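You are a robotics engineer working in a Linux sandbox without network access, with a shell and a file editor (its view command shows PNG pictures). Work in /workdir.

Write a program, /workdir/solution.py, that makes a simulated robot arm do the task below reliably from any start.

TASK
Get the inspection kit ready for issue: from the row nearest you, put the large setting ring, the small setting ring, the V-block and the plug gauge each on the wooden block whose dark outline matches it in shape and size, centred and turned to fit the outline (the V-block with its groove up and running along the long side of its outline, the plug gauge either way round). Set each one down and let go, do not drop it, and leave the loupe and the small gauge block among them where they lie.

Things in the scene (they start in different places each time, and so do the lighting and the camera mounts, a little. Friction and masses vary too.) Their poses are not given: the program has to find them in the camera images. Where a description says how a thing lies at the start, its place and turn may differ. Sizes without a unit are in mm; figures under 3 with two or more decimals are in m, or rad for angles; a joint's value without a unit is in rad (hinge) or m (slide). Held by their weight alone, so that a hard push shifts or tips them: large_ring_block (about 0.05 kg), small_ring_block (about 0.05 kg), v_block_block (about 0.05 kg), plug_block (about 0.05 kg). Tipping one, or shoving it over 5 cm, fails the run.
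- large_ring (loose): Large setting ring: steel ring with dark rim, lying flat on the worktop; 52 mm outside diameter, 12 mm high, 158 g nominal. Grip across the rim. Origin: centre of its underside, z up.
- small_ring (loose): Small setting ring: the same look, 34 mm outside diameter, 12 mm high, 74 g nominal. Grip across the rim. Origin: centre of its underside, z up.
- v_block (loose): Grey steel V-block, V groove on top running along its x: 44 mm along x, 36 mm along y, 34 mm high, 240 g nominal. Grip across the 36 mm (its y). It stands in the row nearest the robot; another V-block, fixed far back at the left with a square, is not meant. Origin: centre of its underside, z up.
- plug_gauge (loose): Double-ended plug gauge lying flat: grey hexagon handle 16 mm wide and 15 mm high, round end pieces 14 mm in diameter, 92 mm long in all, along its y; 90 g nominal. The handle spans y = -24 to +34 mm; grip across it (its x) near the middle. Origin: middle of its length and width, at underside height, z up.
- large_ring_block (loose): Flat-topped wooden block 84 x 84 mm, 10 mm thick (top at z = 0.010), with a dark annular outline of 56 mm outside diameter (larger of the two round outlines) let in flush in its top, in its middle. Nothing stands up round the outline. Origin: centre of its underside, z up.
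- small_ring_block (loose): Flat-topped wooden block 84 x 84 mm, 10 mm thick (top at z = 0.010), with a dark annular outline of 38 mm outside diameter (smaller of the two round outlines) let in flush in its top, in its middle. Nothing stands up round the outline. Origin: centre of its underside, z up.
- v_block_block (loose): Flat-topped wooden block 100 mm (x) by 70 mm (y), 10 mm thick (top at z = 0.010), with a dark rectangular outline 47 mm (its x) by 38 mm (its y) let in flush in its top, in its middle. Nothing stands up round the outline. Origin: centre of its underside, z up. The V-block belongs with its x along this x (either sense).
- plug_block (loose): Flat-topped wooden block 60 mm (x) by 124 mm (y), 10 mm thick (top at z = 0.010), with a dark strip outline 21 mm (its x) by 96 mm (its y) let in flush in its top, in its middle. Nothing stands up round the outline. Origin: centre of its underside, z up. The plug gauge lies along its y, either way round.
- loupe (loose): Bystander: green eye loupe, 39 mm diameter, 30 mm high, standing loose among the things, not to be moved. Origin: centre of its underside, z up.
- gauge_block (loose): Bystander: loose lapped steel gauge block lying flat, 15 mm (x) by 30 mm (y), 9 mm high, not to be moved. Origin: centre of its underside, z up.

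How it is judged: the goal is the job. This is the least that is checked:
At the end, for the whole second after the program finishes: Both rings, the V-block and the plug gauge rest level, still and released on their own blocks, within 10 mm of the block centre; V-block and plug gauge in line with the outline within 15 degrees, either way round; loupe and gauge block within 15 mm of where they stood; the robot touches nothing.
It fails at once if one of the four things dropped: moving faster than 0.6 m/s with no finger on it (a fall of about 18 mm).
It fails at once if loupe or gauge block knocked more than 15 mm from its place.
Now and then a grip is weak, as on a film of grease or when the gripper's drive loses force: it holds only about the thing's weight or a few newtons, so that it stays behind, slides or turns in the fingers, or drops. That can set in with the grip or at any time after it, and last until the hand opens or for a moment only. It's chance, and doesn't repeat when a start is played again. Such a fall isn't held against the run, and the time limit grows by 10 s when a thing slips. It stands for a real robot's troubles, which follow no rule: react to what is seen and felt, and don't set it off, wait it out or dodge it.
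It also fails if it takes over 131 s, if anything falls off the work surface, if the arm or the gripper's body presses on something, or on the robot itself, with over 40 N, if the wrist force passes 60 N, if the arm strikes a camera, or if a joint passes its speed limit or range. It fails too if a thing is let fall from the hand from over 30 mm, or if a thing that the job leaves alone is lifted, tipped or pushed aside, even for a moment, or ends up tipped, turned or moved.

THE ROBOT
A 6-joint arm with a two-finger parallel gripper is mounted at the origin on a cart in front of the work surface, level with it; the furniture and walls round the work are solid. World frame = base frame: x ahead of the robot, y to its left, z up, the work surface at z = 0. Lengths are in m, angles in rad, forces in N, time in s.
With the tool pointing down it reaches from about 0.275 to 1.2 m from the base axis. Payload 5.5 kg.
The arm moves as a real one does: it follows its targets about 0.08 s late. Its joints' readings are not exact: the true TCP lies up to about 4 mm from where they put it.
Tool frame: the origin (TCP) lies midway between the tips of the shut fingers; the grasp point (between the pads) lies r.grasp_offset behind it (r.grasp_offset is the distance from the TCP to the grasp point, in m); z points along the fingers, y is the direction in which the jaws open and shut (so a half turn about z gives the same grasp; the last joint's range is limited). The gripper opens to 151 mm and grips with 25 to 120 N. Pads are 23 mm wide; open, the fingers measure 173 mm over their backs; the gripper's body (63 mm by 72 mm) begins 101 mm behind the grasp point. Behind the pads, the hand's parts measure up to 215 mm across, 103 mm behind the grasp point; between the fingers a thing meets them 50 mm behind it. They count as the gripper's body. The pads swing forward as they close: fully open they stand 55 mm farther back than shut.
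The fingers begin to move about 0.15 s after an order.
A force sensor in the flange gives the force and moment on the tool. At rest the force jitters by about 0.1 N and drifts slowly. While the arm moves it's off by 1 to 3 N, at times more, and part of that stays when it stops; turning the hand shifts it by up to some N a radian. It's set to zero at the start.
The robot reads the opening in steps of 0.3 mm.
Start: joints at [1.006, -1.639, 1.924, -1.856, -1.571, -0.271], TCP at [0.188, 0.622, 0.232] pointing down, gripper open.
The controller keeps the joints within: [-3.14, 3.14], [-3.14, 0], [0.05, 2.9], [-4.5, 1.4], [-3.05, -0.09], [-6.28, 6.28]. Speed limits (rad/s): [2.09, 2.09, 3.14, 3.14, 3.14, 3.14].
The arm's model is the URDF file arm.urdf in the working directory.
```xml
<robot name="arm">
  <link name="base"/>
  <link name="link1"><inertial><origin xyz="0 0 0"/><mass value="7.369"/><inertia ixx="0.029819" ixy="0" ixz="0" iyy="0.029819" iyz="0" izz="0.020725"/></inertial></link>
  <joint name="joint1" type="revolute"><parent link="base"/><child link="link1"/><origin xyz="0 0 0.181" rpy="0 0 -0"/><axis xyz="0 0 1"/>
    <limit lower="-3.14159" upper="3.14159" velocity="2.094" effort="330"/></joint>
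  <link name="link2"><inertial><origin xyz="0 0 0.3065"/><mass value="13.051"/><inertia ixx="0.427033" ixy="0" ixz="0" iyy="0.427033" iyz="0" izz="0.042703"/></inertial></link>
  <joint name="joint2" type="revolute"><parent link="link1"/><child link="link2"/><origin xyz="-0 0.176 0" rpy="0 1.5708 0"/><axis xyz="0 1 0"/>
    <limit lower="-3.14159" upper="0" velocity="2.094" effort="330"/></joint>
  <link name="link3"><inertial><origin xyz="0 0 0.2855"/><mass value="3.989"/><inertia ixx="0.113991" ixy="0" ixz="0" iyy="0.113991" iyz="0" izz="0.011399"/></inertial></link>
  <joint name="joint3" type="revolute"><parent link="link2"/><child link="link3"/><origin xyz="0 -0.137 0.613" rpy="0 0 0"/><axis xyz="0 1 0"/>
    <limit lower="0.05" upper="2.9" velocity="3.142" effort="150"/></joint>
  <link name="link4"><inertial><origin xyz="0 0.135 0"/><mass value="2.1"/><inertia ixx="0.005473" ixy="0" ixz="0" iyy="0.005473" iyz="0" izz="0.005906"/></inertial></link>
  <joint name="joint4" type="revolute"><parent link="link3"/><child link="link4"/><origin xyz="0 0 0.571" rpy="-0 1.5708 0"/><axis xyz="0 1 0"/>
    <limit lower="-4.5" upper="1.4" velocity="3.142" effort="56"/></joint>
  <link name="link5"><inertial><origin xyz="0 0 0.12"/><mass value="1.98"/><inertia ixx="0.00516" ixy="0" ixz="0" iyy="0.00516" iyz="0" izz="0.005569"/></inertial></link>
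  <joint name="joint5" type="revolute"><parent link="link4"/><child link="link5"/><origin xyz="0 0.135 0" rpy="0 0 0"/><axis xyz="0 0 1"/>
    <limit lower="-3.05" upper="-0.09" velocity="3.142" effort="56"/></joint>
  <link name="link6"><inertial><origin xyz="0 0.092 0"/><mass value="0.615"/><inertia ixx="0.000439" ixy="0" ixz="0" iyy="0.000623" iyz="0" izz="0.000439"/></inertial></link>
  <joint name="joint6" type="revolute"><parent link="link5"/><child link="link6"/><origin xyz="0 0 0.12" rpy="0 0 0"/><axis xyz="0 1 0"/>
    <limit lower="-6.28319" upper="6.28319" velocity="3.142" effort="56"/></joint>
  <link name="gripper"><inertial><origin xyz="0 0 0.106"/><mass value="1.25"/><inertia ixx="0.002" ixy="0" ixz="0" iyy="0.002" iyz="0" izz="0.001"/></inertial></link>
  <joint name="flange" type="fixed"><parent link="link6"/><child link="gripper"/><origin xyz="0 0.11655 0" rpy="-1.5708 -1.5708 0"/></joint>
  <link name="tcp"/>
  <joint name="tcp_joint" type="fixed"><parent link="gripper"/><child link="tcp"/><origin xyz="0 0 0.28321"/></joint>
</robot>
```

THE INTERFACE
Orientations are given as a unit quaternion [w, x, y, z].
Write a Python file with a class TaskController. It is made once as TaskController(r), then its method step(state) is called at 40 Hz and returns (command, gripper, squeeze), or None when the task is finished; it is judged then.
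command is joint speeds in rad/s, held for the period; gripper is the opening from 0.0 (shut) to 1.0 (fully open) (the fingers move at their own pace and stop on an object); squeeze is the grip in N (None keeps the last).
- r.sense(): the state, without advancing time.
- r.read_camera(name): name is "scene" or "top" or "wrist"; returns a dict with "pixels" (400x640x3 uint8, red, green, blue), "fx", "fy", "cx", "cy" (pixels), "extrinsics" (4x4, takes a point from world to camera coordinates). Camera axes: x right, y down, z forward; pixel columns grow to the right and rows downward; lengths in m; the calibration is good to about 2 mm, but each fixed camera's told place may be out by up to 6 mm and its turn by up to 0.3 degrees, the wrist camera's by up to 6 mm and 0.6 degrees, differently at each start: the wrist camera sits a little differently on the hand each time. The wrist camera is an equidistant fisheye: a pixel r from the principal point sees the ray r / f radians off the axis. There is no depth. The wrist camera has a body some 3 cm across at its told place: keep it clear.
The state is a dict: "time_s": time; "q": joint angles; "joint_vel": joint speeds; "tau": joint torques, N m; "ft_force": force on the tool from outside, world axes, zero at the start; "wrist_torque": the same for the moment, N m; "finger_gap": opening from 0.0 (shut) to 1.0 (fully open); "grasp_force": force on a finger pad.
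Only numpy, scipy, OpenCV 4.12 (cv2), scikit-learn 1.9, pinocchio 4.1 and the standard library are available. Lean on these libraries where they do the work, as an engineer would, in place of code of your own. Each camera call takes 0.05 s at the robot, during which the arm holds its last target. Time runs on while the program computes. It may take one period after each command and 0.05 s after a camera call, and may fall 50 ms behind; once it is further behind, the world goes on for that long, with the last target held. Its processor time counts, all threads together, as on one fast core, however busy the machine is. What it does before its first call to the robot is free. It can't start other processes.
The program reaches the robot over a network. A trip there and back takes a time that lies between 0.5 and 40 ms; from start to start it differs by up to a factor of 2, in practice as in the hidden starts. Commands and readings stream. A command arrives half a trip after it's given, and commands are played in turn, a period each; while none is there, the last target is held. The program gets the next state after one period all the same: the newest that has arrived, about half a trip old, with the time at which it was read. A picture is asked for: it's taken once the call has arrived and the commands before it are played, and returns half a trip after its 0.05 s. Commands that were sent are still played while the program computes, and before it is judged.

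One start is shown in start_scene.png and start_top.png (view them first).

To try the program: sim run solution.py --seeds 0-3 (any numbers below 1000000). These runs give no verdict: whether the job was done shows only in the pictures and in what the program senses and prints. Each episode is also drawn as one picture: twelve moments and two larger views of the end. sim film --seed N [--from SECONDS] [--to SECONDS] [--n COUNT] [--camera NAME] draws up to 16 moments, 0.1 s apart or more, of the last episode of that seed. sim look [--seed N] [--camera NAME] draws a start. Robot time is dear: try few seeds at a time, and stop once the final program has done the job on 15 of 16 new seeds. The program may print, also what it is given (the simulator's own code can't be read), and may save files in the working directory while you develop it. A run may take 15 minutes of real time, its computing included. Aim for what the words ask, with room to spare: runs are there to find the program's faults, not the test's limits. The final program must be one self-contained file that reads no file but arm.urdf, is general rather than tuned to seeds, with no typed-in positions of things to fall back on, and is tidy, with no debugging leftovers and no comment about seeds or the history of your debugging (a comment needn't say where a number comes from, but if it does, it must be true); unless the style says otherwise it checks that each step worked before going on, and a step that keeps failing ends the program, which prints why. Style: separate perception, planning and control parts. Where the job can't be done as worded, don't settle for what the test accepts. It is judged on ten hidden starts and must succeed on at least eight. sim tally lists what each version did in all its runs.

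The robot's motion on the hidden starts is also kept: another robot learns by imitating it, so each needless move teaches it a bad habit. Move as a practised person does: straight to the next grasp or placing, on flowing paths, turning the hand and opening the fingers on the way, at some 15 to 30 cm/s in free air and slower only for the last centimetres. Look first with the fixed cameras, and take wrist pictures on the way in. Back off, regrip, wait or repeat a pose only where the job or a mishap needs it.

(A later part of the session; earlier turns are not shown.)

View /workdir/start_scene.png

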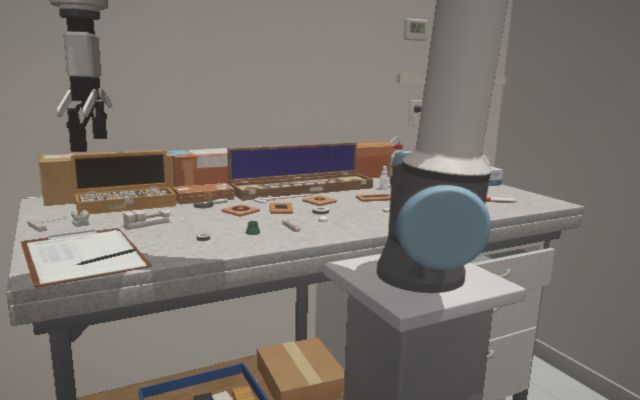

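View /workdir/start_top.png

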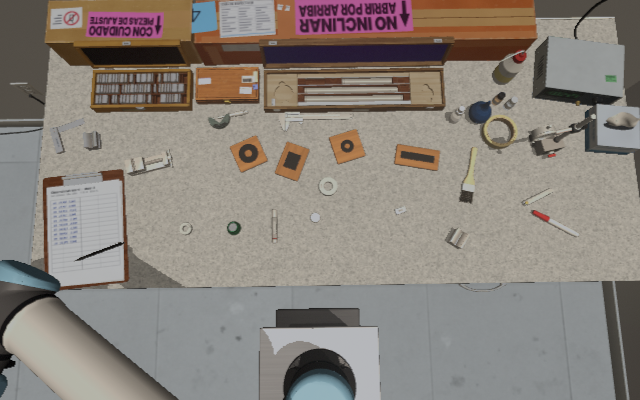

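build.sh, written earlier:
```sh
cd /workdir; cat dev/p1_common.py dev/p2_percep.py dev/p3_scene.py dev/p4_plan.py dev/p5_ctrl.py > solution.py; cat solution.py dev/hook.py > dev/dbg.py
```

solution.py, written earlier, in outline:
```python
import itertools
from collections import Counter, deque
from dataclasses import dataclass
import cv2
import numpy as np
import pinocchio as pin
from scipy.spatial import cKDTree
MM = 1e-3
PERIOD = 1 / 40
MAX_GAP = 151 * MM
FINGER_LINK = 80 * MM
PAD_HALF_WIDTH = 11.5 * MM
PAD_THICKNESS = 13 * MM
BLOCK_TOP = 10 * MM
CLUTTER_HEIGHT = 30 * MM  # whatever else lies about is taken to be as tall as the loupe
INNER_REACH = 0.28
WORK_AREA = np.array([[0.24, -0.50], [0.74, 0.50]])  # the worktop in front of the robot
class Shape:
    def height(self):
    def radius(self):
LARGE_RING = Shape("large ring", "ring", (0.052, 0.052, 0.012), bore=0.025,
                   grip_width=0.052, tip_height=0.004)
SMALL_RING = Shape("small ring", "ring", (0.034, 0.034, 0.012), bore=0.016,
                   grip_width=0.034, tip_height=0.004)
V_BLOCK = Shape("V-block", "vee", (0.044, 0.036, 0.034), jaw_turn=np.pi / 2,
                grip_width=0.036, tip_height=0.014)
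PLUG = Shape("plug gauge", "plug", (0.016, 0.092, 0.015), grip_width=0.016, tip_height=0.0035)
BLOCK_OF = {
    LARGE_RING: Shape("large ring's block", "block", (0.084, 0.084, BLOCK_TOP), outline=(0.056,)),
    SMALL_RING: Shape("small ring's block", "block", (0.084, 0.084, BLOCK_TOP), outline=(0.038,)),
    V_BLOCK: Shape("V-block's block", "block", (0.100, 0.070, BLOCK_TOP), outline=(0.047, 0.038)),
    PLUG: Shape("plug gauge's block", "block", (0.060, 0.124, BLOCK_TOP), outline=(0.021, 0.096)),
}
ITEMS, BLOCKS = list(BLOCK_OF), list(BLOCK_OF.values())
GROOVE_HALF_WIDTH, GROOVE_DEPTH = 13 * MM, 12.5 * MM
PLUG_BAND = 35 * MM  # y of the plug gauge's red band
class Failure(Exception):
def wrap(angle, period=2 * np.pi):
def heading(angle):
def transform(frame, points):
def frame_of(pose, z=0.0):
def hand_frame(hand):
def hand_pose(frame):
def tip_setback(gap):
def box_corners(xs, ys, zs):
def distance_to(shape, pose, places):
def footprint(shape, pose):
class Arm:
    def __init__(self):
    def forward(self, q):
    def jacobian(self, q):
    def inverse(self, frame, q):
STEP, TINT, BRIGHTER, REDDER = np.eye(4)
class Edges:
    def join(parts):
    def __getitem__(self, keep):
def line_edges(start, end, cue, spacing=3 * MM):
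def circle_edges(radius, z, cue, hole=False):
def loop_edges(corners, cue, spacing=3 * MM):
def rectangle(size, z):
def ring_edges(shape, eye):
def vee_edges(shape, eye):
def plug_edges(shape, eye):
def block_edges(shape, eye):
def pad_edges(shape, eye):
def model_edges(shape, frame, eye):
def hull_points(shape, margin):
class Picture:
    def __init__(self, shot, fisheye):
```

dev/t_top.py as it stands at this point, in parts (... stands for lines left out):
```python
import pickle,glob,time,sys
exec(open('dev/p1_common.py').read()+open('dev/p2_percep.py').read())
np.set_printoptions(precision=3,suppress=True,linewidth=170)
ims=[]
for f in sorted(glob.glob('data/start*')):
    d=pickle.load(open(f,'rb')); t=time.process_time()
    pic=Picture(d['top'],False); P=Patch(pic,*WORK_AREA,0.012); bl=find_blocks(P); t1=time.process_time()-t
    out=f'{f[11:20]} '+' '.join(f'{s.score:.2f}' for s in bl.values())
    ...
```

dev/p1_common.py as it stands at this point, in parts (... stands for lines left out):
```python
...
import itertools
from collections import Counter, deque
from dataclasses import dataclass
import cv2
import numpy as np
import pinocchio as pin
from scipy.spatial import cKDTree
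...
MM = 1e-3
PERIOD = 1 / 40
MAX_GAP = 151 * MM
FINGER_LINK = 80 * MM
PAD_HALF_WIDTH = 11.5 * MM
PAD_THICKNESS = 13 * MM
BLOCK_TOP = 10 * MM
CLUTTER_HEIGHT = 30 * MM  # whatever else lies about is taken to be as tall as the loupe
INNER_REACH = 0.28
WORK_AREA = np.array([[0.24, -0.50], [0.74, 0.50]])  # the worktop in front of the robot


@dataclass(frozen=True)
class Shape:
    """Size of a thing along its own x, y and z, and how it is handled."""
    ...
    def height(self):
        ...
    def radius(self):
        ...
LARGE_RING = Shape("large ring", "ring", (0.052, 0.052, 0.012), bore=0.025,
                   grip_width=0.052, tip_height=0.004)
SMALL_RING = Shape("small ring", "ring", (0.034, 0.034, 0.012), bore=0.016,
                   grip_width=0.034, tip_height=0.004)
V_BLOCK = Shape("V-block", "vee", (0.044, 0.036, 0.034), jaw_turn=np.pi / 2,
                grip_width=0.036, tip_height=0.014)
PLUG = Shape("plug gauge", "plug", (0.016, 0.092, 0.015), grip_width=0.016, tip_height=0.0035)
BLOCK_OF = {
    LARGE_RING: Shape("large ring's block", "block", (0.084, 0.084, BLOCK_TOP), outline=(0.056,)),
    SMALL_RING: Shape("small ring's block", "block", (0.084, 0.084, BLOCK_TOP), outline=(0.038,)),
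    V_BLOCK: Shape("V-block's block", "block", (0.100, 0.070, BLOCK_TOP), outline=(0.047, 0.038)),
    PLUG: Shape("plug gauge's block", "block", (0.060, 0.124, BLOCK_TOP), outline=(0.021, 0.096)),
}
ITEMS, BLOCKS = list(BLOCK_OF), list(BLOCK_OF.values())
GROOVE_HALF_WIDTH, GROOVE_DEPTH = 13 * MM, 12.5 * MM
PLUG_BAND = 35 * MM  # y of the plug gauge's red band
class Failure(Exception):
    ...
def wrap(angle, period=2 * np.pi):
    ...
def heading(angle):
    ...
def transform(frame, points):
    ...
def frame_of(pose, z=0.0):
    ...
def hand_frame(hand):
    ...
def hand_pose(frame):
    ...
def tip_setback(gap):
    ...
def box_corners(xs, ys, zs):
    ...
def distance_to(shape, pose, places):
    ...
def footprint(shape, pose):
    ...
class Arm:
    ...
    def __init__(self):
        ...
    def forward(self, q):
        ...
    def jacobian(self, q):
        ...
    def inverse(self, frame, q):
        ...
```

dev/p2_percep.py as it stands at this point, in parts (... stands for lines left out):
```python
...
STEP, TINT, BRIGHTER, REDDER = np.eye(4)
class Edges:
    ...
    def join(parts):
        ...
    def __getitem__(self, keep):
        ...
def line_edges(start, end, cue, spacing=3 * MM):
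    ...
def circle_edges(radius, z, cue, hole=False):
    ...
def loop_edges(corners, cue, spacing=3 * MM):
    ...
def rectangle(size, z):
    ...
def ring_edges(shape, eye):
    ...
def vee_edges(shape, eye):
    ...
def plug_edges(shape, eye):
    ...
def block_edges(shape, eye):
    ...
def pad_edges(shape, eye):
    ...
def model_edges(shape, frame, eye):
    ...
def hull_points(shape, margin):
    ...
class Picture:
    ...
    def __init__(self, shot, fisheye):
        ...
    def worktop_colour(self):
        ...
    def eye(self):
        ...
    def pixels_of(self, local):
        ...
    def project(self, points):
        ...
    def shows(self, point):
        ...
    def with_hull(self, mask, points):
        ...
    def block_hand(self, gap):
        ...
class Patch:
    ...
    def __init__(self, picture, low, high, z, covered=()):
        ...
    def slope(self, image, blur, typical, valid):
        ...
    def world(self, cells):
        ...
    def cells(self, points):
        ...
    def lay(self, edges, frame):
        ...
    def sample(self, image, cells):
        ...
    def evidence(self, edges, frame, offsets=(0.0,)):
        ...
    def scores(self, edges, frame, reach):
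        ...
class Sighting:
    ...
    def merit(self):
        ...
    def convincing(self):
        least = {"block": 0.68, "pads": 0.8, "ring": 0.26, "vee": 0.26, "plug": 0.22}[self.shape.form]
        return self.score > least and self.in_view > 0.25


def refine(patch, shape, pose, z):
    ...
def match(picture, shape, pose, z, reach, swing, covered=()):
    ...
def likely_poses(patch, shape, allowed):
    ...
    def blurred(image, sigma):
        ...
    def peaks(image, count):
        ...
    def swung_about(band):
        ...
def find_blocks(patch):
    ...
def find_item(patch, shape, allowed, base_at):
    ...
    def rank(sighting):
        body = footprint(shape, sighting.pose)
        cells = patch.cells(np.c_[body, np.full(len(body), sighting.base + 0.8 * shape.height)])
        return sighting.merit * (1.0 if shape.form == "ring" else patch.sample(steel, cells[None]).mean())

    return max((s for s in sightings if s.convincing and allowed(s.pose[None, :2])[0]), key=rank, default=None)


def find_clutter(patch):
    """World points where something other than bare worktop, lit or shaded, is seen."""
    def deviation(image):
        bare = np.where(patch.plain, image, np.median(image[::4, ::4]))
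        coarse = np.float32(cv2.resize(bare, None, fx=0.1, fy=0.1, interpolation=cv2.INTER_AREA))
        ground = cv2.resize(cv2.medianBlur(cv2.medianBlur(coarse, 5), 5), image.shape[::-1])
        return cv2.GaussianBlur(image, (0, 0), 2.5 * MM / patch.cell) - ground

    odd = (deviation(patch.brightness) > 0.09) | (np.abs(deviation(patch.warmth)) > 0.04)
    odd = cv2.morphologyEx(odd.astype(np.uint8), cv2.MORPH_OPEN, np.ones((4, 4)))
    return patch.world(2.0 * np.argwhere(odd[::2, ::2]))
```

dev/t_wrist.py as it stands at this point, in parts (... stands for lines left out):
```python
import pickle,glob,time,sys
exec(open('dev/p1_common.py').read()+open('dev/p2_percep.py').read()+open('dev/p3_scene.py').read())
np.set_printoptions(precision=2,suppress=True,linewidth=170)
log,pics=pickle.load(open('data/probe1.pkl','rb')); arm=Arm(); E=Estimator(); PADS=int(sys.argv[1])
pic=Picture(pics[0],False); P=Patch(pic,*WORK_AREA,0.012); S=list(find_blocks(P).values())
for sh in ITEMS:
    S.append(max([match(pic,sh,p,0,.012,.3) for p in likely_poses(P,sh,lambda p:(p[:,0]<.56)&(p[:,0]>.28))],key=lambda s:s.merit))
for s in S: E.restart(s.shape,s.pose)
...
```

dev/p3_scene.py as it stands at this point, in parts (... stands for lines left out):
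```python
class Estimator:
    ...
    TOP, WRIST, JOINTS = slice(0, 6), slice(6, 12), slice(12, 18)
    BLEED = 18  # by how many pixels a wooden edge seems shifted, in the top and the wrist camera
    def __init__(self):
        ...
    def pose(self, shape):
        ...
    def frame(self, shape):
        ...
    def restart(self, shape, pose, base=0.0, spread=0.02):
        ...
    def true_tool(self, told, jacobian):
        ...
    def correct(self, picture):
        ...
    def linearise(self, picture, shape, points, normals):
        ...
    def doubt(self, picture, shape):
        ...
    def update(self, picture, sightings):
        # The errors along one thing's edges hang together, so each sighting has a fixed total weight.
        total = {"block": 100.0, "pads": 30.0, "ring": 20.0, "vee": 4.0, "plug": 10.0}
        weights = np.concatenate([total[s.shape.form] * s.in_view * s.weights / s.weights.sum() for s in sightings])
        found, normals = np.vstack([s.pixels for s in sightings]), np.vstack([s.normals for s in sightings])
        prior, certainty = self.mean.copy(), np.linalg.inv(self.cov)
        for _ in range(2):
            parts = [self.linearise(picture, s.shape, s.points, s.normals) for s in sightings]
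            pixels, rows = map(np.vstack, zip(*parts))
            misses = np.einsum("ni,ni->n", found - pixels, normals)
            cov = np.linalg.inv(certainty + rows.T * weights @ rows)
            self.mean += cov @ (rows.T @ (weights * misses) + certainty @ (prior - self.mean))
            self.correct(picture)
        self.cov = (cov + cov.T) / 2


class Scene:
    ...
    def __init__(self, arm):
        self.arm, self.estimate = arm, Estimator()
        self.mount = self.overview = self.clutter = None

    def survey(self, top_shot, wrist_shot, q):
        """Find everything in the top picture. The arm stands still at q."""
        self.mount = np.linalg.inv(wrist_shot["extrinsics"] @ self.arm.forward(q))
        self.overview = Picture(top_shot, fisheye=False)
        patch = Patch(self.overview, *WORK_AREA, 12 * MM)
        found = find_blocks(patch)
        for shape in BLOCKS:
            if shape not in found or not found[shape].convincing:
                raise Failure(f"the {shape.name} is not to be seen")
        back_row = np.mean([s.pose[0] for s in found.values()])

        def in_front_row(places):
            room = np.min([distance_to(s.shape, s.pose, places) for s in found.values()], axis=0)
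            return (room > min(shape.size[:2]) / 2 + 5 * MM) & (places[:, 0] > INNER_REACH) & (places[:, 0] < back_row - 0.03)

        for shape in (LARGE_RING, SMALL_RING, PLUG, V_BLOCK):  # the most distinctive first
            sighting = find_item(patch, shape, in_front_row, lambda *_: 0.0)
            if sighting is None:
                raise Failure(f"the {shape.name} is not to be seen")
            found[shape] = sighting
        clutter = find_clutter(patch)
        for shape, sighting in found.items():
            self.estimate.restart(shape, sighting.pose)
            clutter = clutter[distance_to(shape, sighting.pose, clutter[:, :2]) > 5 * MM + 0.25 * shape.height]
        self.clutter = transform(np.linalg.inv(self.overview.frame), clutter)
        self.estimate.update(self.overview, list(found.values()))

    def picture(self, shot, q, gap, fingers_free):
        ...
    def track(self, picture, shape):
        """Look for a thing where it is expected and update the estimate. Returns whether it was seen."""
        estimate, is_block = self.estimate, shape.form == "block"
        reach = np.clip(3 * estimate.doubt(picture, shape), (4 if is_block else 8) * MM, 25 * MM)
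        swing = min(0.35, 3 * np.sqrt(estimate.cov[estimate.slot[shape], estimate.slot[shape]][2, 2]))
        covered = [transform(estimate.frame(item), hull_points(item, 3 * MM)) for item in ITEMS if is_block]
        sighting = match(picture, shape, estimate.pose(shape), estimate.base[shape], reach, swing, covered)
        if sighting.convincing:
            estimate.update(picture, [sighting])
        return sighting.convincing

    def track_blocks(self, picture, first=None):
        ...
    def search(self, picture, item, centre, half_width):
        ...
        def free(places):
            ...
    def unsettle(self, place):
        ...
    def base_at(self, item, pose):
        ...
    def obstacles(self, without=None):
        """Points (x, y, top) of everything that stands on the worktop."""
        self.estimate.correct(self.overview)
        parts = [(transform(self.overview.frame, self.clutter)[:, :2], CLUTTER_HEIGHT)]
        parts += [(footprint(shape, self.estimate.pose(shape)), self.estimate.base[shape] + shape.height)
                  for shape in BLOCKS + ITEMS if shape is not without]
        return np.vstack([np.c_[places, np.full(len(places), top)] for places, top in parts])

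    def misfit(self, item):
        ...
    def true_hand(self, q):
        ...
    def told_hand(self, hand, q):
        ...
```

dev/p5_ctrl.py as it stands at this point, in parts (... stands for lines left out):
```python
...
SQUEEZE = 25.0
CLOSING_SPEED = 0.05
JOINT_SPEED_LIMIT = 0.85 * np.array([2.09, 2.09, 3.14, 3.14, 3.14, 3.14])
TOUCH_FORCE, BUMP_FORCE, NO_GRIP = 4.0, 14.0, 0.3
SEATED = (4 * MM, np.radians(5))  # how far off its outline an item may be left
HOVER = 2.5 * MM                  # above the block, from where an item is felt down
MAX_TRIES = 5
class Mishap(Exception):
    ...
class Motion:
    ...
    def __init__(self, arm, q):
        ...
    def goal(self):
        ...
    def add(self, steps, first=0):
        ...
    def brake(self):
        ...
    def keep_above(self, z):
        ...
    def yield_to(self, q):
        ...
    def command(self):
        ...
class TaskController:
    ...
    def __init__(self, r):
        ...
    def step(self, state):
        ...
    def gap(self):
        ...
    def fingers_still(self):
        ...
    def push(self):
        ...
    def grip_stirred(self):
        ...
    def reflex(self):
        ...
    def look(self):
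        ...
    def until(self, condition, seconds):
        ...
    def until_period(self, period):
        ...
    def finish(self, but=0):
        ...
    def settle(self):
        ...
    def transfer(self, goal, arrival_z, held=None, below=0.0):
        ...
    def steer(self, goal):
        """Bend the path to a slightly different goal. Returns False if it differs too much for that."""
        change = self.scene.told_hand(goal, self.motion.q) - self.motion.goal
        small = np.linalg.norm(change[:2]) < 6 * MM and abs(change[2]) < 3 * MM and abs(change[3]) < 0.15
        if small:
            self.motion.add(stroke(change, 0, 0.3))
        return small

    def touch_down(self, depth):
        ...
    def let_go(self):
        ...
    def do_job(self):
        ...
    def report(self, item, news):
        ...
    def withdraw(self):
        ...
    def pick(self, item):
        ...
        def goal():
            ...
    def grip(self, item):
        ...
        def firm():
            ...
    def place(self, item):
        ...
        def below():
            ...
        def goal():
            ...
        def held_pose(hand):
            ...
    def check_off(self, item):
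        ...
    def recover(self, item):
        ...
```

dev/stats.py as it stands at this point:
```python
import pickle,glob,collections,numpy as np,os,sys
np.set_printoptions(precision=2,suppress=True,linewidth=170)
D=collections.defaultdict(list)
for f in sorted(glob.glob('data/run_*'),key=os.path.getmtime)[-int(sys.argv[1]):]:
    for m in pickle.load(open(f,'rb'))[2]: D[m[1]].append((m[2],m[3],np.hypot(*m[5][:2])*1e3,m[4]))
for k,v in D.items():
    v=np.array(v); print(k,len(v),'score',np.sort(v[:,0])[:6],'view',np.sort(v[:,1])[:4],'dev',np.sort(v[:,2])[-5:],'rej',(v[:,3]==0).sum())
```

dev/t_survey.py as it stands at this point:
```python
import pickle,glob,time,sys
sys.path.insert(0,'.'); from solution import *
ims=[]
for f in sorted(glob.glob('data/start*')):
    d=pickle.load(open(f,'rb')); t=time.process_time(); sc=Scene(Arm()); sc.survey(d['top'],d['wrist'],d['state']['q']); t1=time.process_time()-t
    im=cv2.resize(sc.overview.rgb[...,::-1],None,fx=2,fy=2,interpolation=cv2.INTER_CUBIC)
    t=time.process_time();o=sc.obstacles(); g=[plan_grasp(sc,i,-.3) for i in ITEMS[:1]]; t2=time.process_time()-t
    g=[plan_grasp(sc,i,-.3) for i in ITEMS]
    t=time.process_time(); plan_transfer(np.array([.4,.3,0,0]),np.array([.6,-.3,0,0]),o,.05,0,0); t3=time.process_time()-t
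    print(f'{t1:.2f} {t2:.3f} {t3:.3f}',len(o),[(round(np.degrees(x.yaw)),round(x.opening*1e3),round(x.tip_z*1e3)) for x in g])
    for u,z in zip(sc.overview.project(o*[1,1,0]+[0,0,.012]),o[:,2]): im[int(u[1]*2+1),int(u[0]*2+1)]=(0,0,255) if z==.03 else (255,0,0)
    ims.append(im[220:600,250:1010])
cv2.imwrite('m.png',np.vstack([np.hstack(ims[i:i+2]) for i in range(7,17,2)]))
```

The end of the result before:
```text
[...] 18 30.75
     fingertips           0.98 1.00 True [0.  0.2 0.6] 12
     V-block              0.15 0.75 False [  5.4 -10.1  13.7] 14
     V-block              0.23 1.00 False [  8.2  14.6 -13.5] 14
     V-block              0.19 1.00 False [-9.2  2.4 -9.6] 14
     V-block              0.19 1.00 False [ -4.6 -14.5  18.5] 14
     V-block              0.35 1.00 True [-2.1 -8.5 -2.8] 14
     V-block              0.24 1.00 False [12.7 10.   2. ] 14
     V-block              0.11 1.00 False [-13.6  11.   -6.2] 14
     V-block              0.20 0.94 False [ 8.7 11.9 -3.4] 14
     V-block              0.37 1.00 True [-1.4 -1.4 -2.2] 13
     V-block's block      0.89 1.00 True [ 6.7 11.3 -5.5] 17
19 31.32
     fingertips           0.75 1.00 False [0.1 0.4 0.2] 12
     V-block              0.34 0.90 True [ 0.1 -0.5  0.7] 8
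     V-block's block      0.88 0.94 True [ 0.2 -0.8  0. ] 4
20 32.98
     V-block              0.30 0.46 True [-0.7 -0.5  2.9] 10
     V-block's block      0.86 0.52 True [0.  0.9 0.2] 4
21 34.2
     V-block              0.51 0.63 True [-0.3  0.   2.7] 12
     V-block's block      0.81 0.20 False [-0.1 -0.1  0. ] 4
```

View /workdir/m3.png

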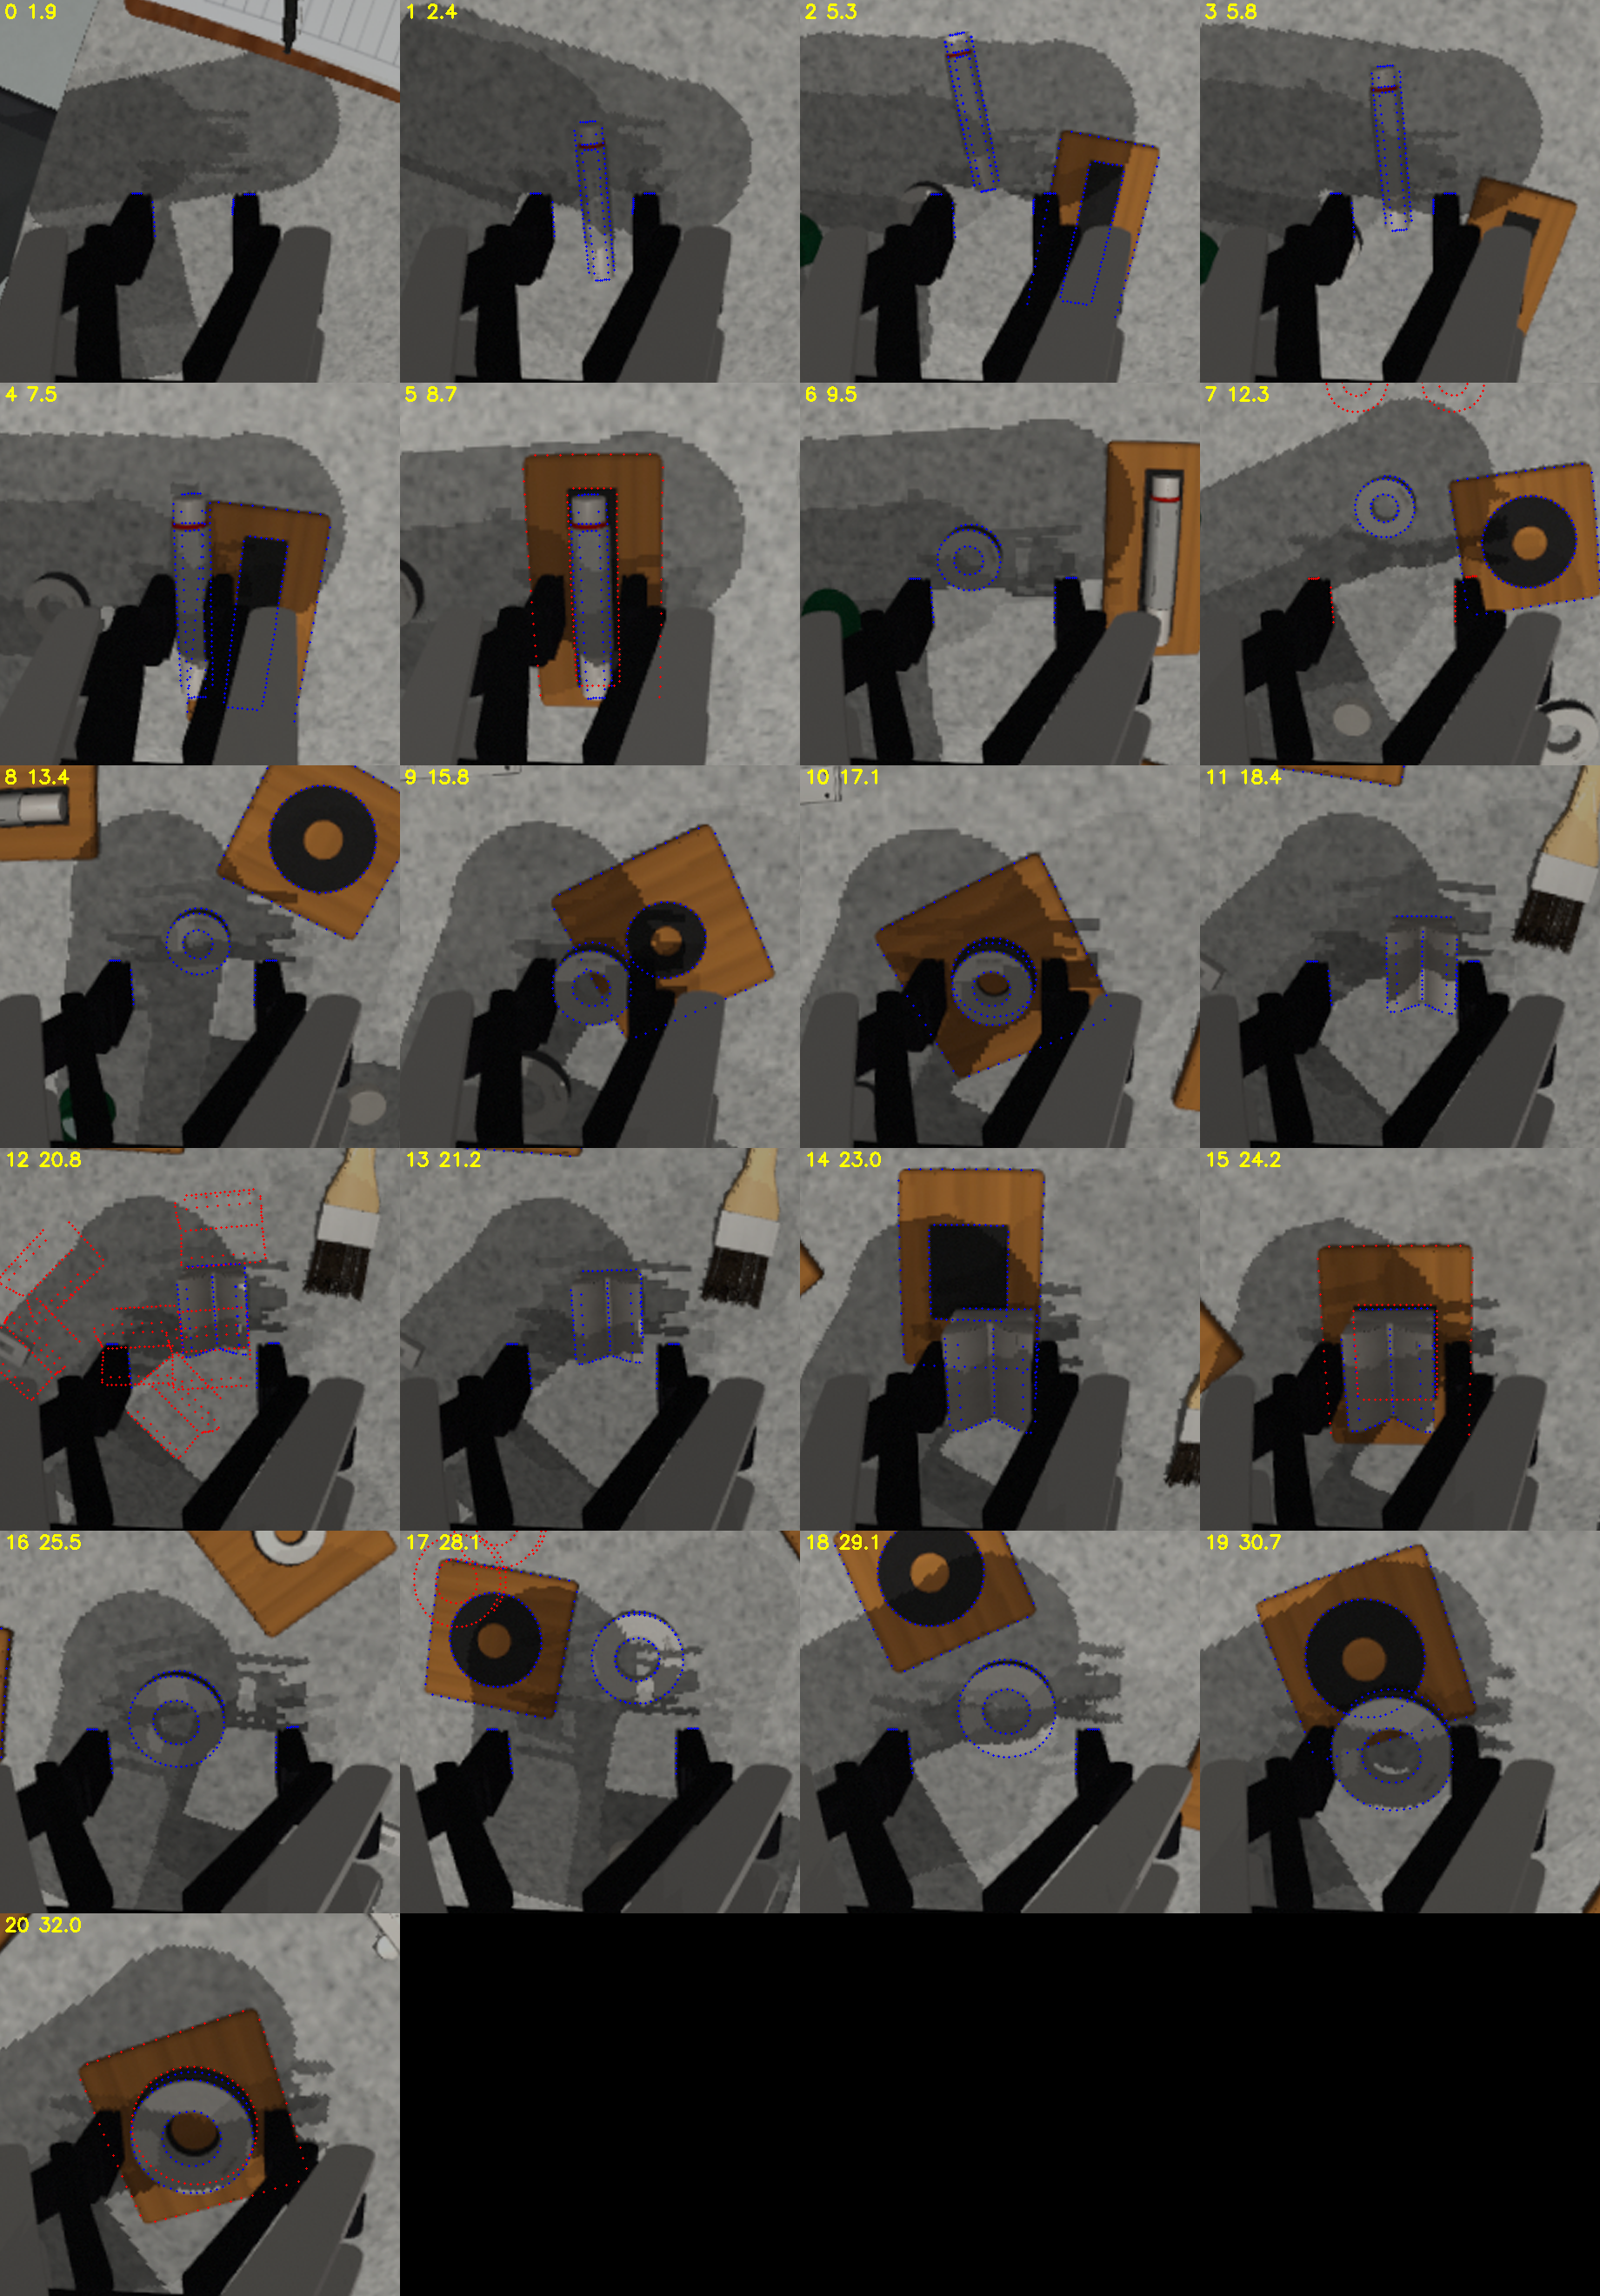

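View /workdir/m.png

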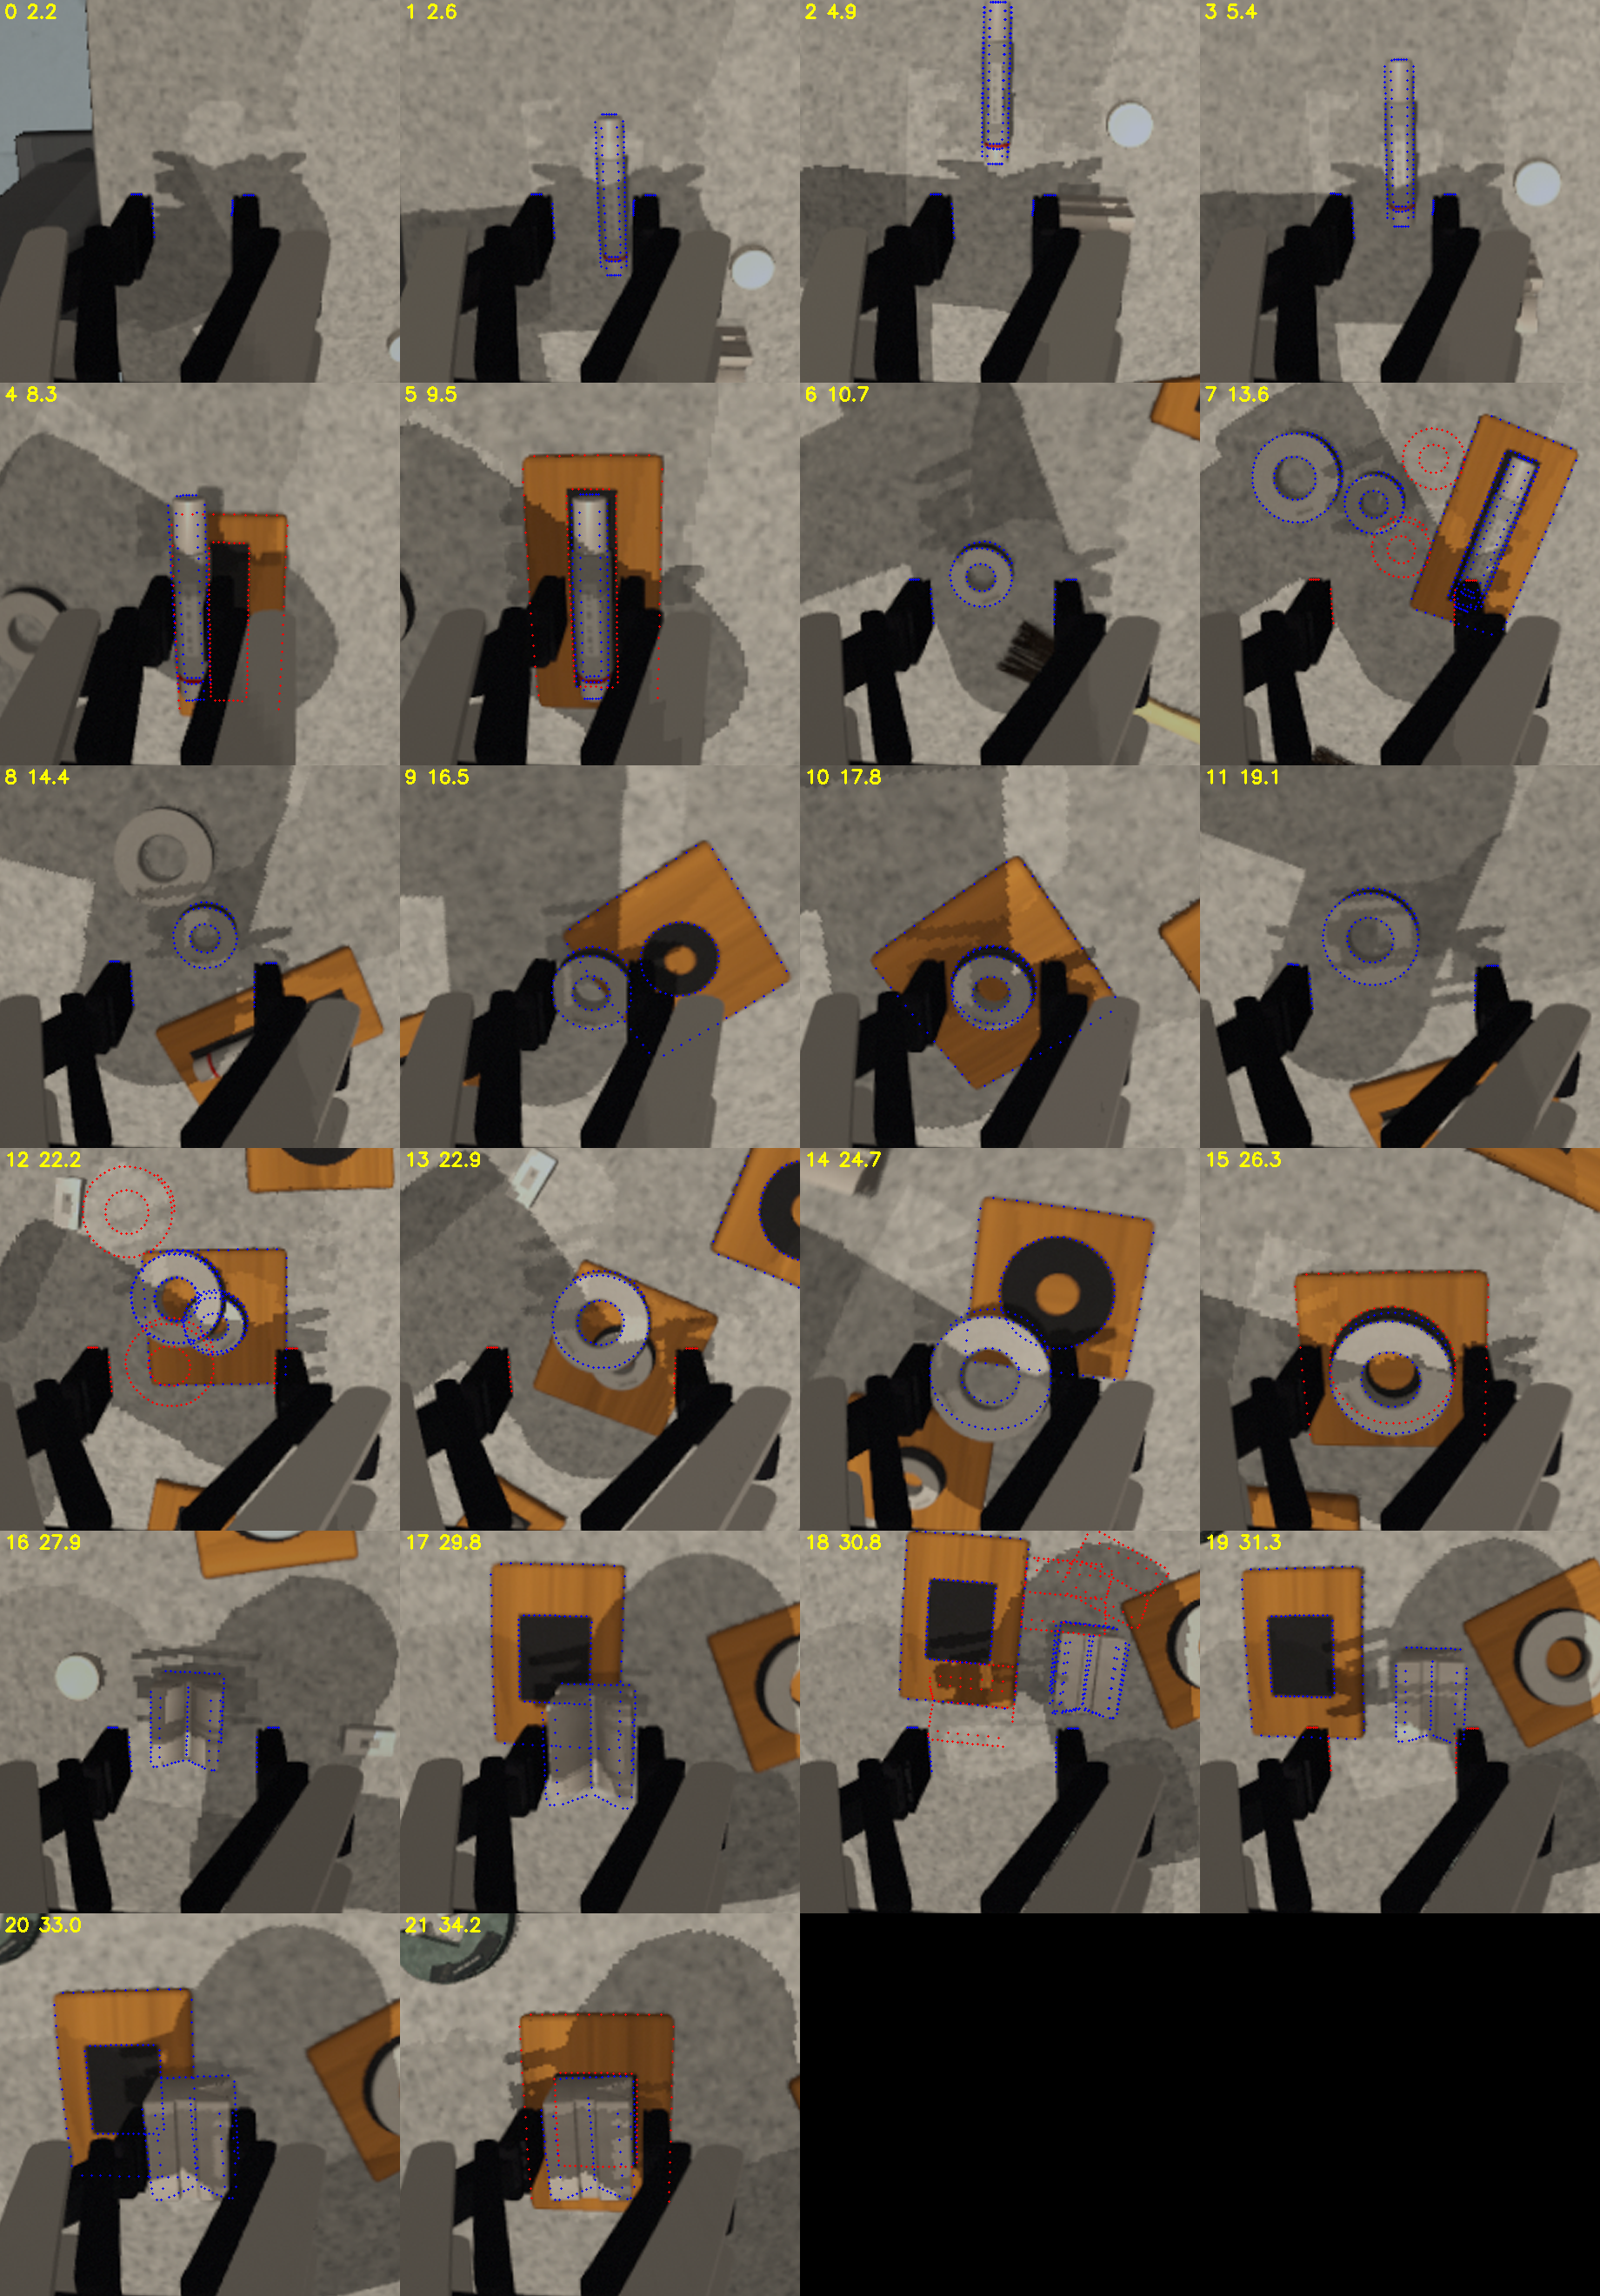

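```bash
cd /workdir; python3 - <<'E'
s=open('dev/p1_common.py').read()
s=s.replace("CLUTTER_HEIGHT = 30 * MM  # whatever else lies about is taken to be as tall as the loupe\n","TALL_CLUTTER, LOW_CLUTTER = 32 * MM, 13 * MM  # the loupe and things at the back; the rest of the front row\n")
open('dev/p1_common.py','w').write(s)
s=open('dev/p2_percep.py').read()
s=s.replace('''    """World points where something other than bare worktop, lit or shaded, is seen."""''','''    """World points where something other than bare worktop is seen, and whether they are the loupe's."""''')
s=s.replace("    return patch.world(2.0 * np.argwhere(odd[::2, ::2]))","""    red, green, _ = cv2.split(patch.rgb)
    loupe = cv2.dilate(np.uint8(green > 1.15 * red + 3), np.ones((int(0.025 / patch.cell),) * 2))
    cells = 2 * np.argwhere(odd[::2, ::2])
    return patch.world(cells.astype(float)), loupe[tuple(cells.T)] > 0""")
s=s.replace("self.in_view > 0.25",'self.in_view > (0.15 if self.shape.form == "block" else 0.25)')
s=s.replace('''def find_clutter''','''def groove_evidence(picture, pose, base):
    """How much more the V-block's far end looks notched than straight, seen along its groove."""
    patch = Patch(picture, pose[:2] - 0.05, pose[:2] + 0.05, base + V_BLOCK.height)
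    frame, h, g = frame_of(pose, base), V_BLOCK.height, GROOVE_HALF_WIDTH - 3 * MM
    x = -np.sign((picture.eye[:2] - pose[:2]) @ heading(pose[2])) * V_BLOCK.size[0] / 2
    notch = [line_edges((x, 0, h - GROOVE_DEPTH), (x, y, h - 3 * MM), STEP + TINT, MM) for y in (-g, g)]
    straight = line_edges((x, -g, h), (x, g, h), STEP + TINT, MM)
    notched, flat = (patch.evidence(edges, frame, np.arange(-2, 2.1, 0.5)).mean(axis=0).max()
                     for edges in (Edges.join(notch), straight))
    return notched - flat


def find_clutter''')
open('dev/p2_percep.py','w').write(s)
s=open('dev/p3_scene.py').read()
s=s.replace('''        clutter = find_clutter(patch)
        for shape, sighting in found.items():
            self.estimate.restart(shape, sighting.pose)
            clutter = clutter[distance_to(shape, sighting.pose, clutter[:, :2]) > 5 * MM + 0.25 * shape.height]
        self.clutter = transform(np.linalg.inv(self.overview.frame), clutter)
''','''        points, loupe = find_clutter(patch)
        foreign = np.all([distance_to(s.shape, s.pose, points[:, :2]) > 5 * MM + 0.25 * s.shape.height
                          for s in found.values()], axis=0)
        self.clutter = transform(np.linalg.inv(self.overview.frame), points[foreign])
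        self.clutter_tops = np.where(loupe | (points[:, 0] > back_row - 0.03), TALL_CLUTTER, LOW_CLUTTER)[foreign]
        for shape, sighting in found.items():
            self.estimate.restart(shape, sighting.pose)
''').replace("self.mount = self.overview = self.clutter = None","self.mount = self.overview = self.clutter = self.clutter_tops = None").replace("[:, :2], CLUTTER_HEIGHT)]","[:, :2], self.clutter_tops)]")
s=s.replace('"vee": 4.0,','"vee": 4.0 if picture.fisheye else 1.0,').replace("(4 if is_block else 8) * MM","(4 if is_block else 10) * MM")
open('dev/p3_scene.py','w').write(s)
s=open('dev/p5_ctrl.py').read()
s=s.replace("np.linalg.norm(change[:2]) < 6 * MM","np.linalg.norm(change[:2]) < 0.9 * JAW_MARGIN")
open('dev/p5_ctrl.py','w').write(s)
E
sh dev/build.sh; cat > dev/t_groove.py <<'E'
import pickle,glob,sys
sys.path.insert(0,'.'); from solution import *
for f in sorted(glob.glob('data/run_*')):
    log,pics,M,*_=pickle.load(open(f,'rb')); o=[]
    for k,(i,t,rgb,blk,fr,fo,ce) in enumerate(pics):
        ms=[m for m in M if m[0]==i and m[1]=='V-block']
        if len(ms)!=1: continue
        p=Picture(dict(pixels=rgb,fx=fo[0],fy=fo[1],cx=ce[0],cy=ce[1],extrinsics=np.linalg.inv(fr)),True); p.blocked=blk
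        l=min(log,key=lambda l:abs(l['time_s']-t)); h=l['hand']
        if l['held']: continue
        base=.01 if h[2]<.03 else 0
        s=match(p,V_BLOCK,np.r_[h[:2],h[3]+np.pi/2],base,.025,.3)
        o.append(f'{k}:{s.score:.2f} g={groove_evidence(p,s.pose,base):.2f}')
    print(f[9:-4],o)
E
python3 dev/t_groove.py; sed -i 's/z==.03/z==.032/; s/else (255,0,0)/else (0,255,255) if z==.013 else (255,0,0)/' dev/t_survey.py; python3 dev/t_survey.py >/dev/null
```

View /workdir/m.png

```text
100301105 ['7:0.52 g=0.88', '9:0.72 g=1.23']
102267138 ['10:0.56 g=0.69', '12:0.69 g=1.32']
102571109 ['1:0.44 g=0.39', '3:0.72 g=1.35']
102736315 ['16:0.54 g=0.93', '19:0.26 g=-0.36', '21:0.53 g=-0.56']
103700469 ['4:0.55 g=0.81', '6:0.77 g=1.17']
91644300 ['11:0.50 g=0.81', '13:0.59 g=0.76', '15:0.73 g=1.17']
92400489 ['10:0.58 g=0.75', '12:0.72 g=1.12']
98993543 ['4:0.56 g=0.29', '6:0.78 g=1.25']
```

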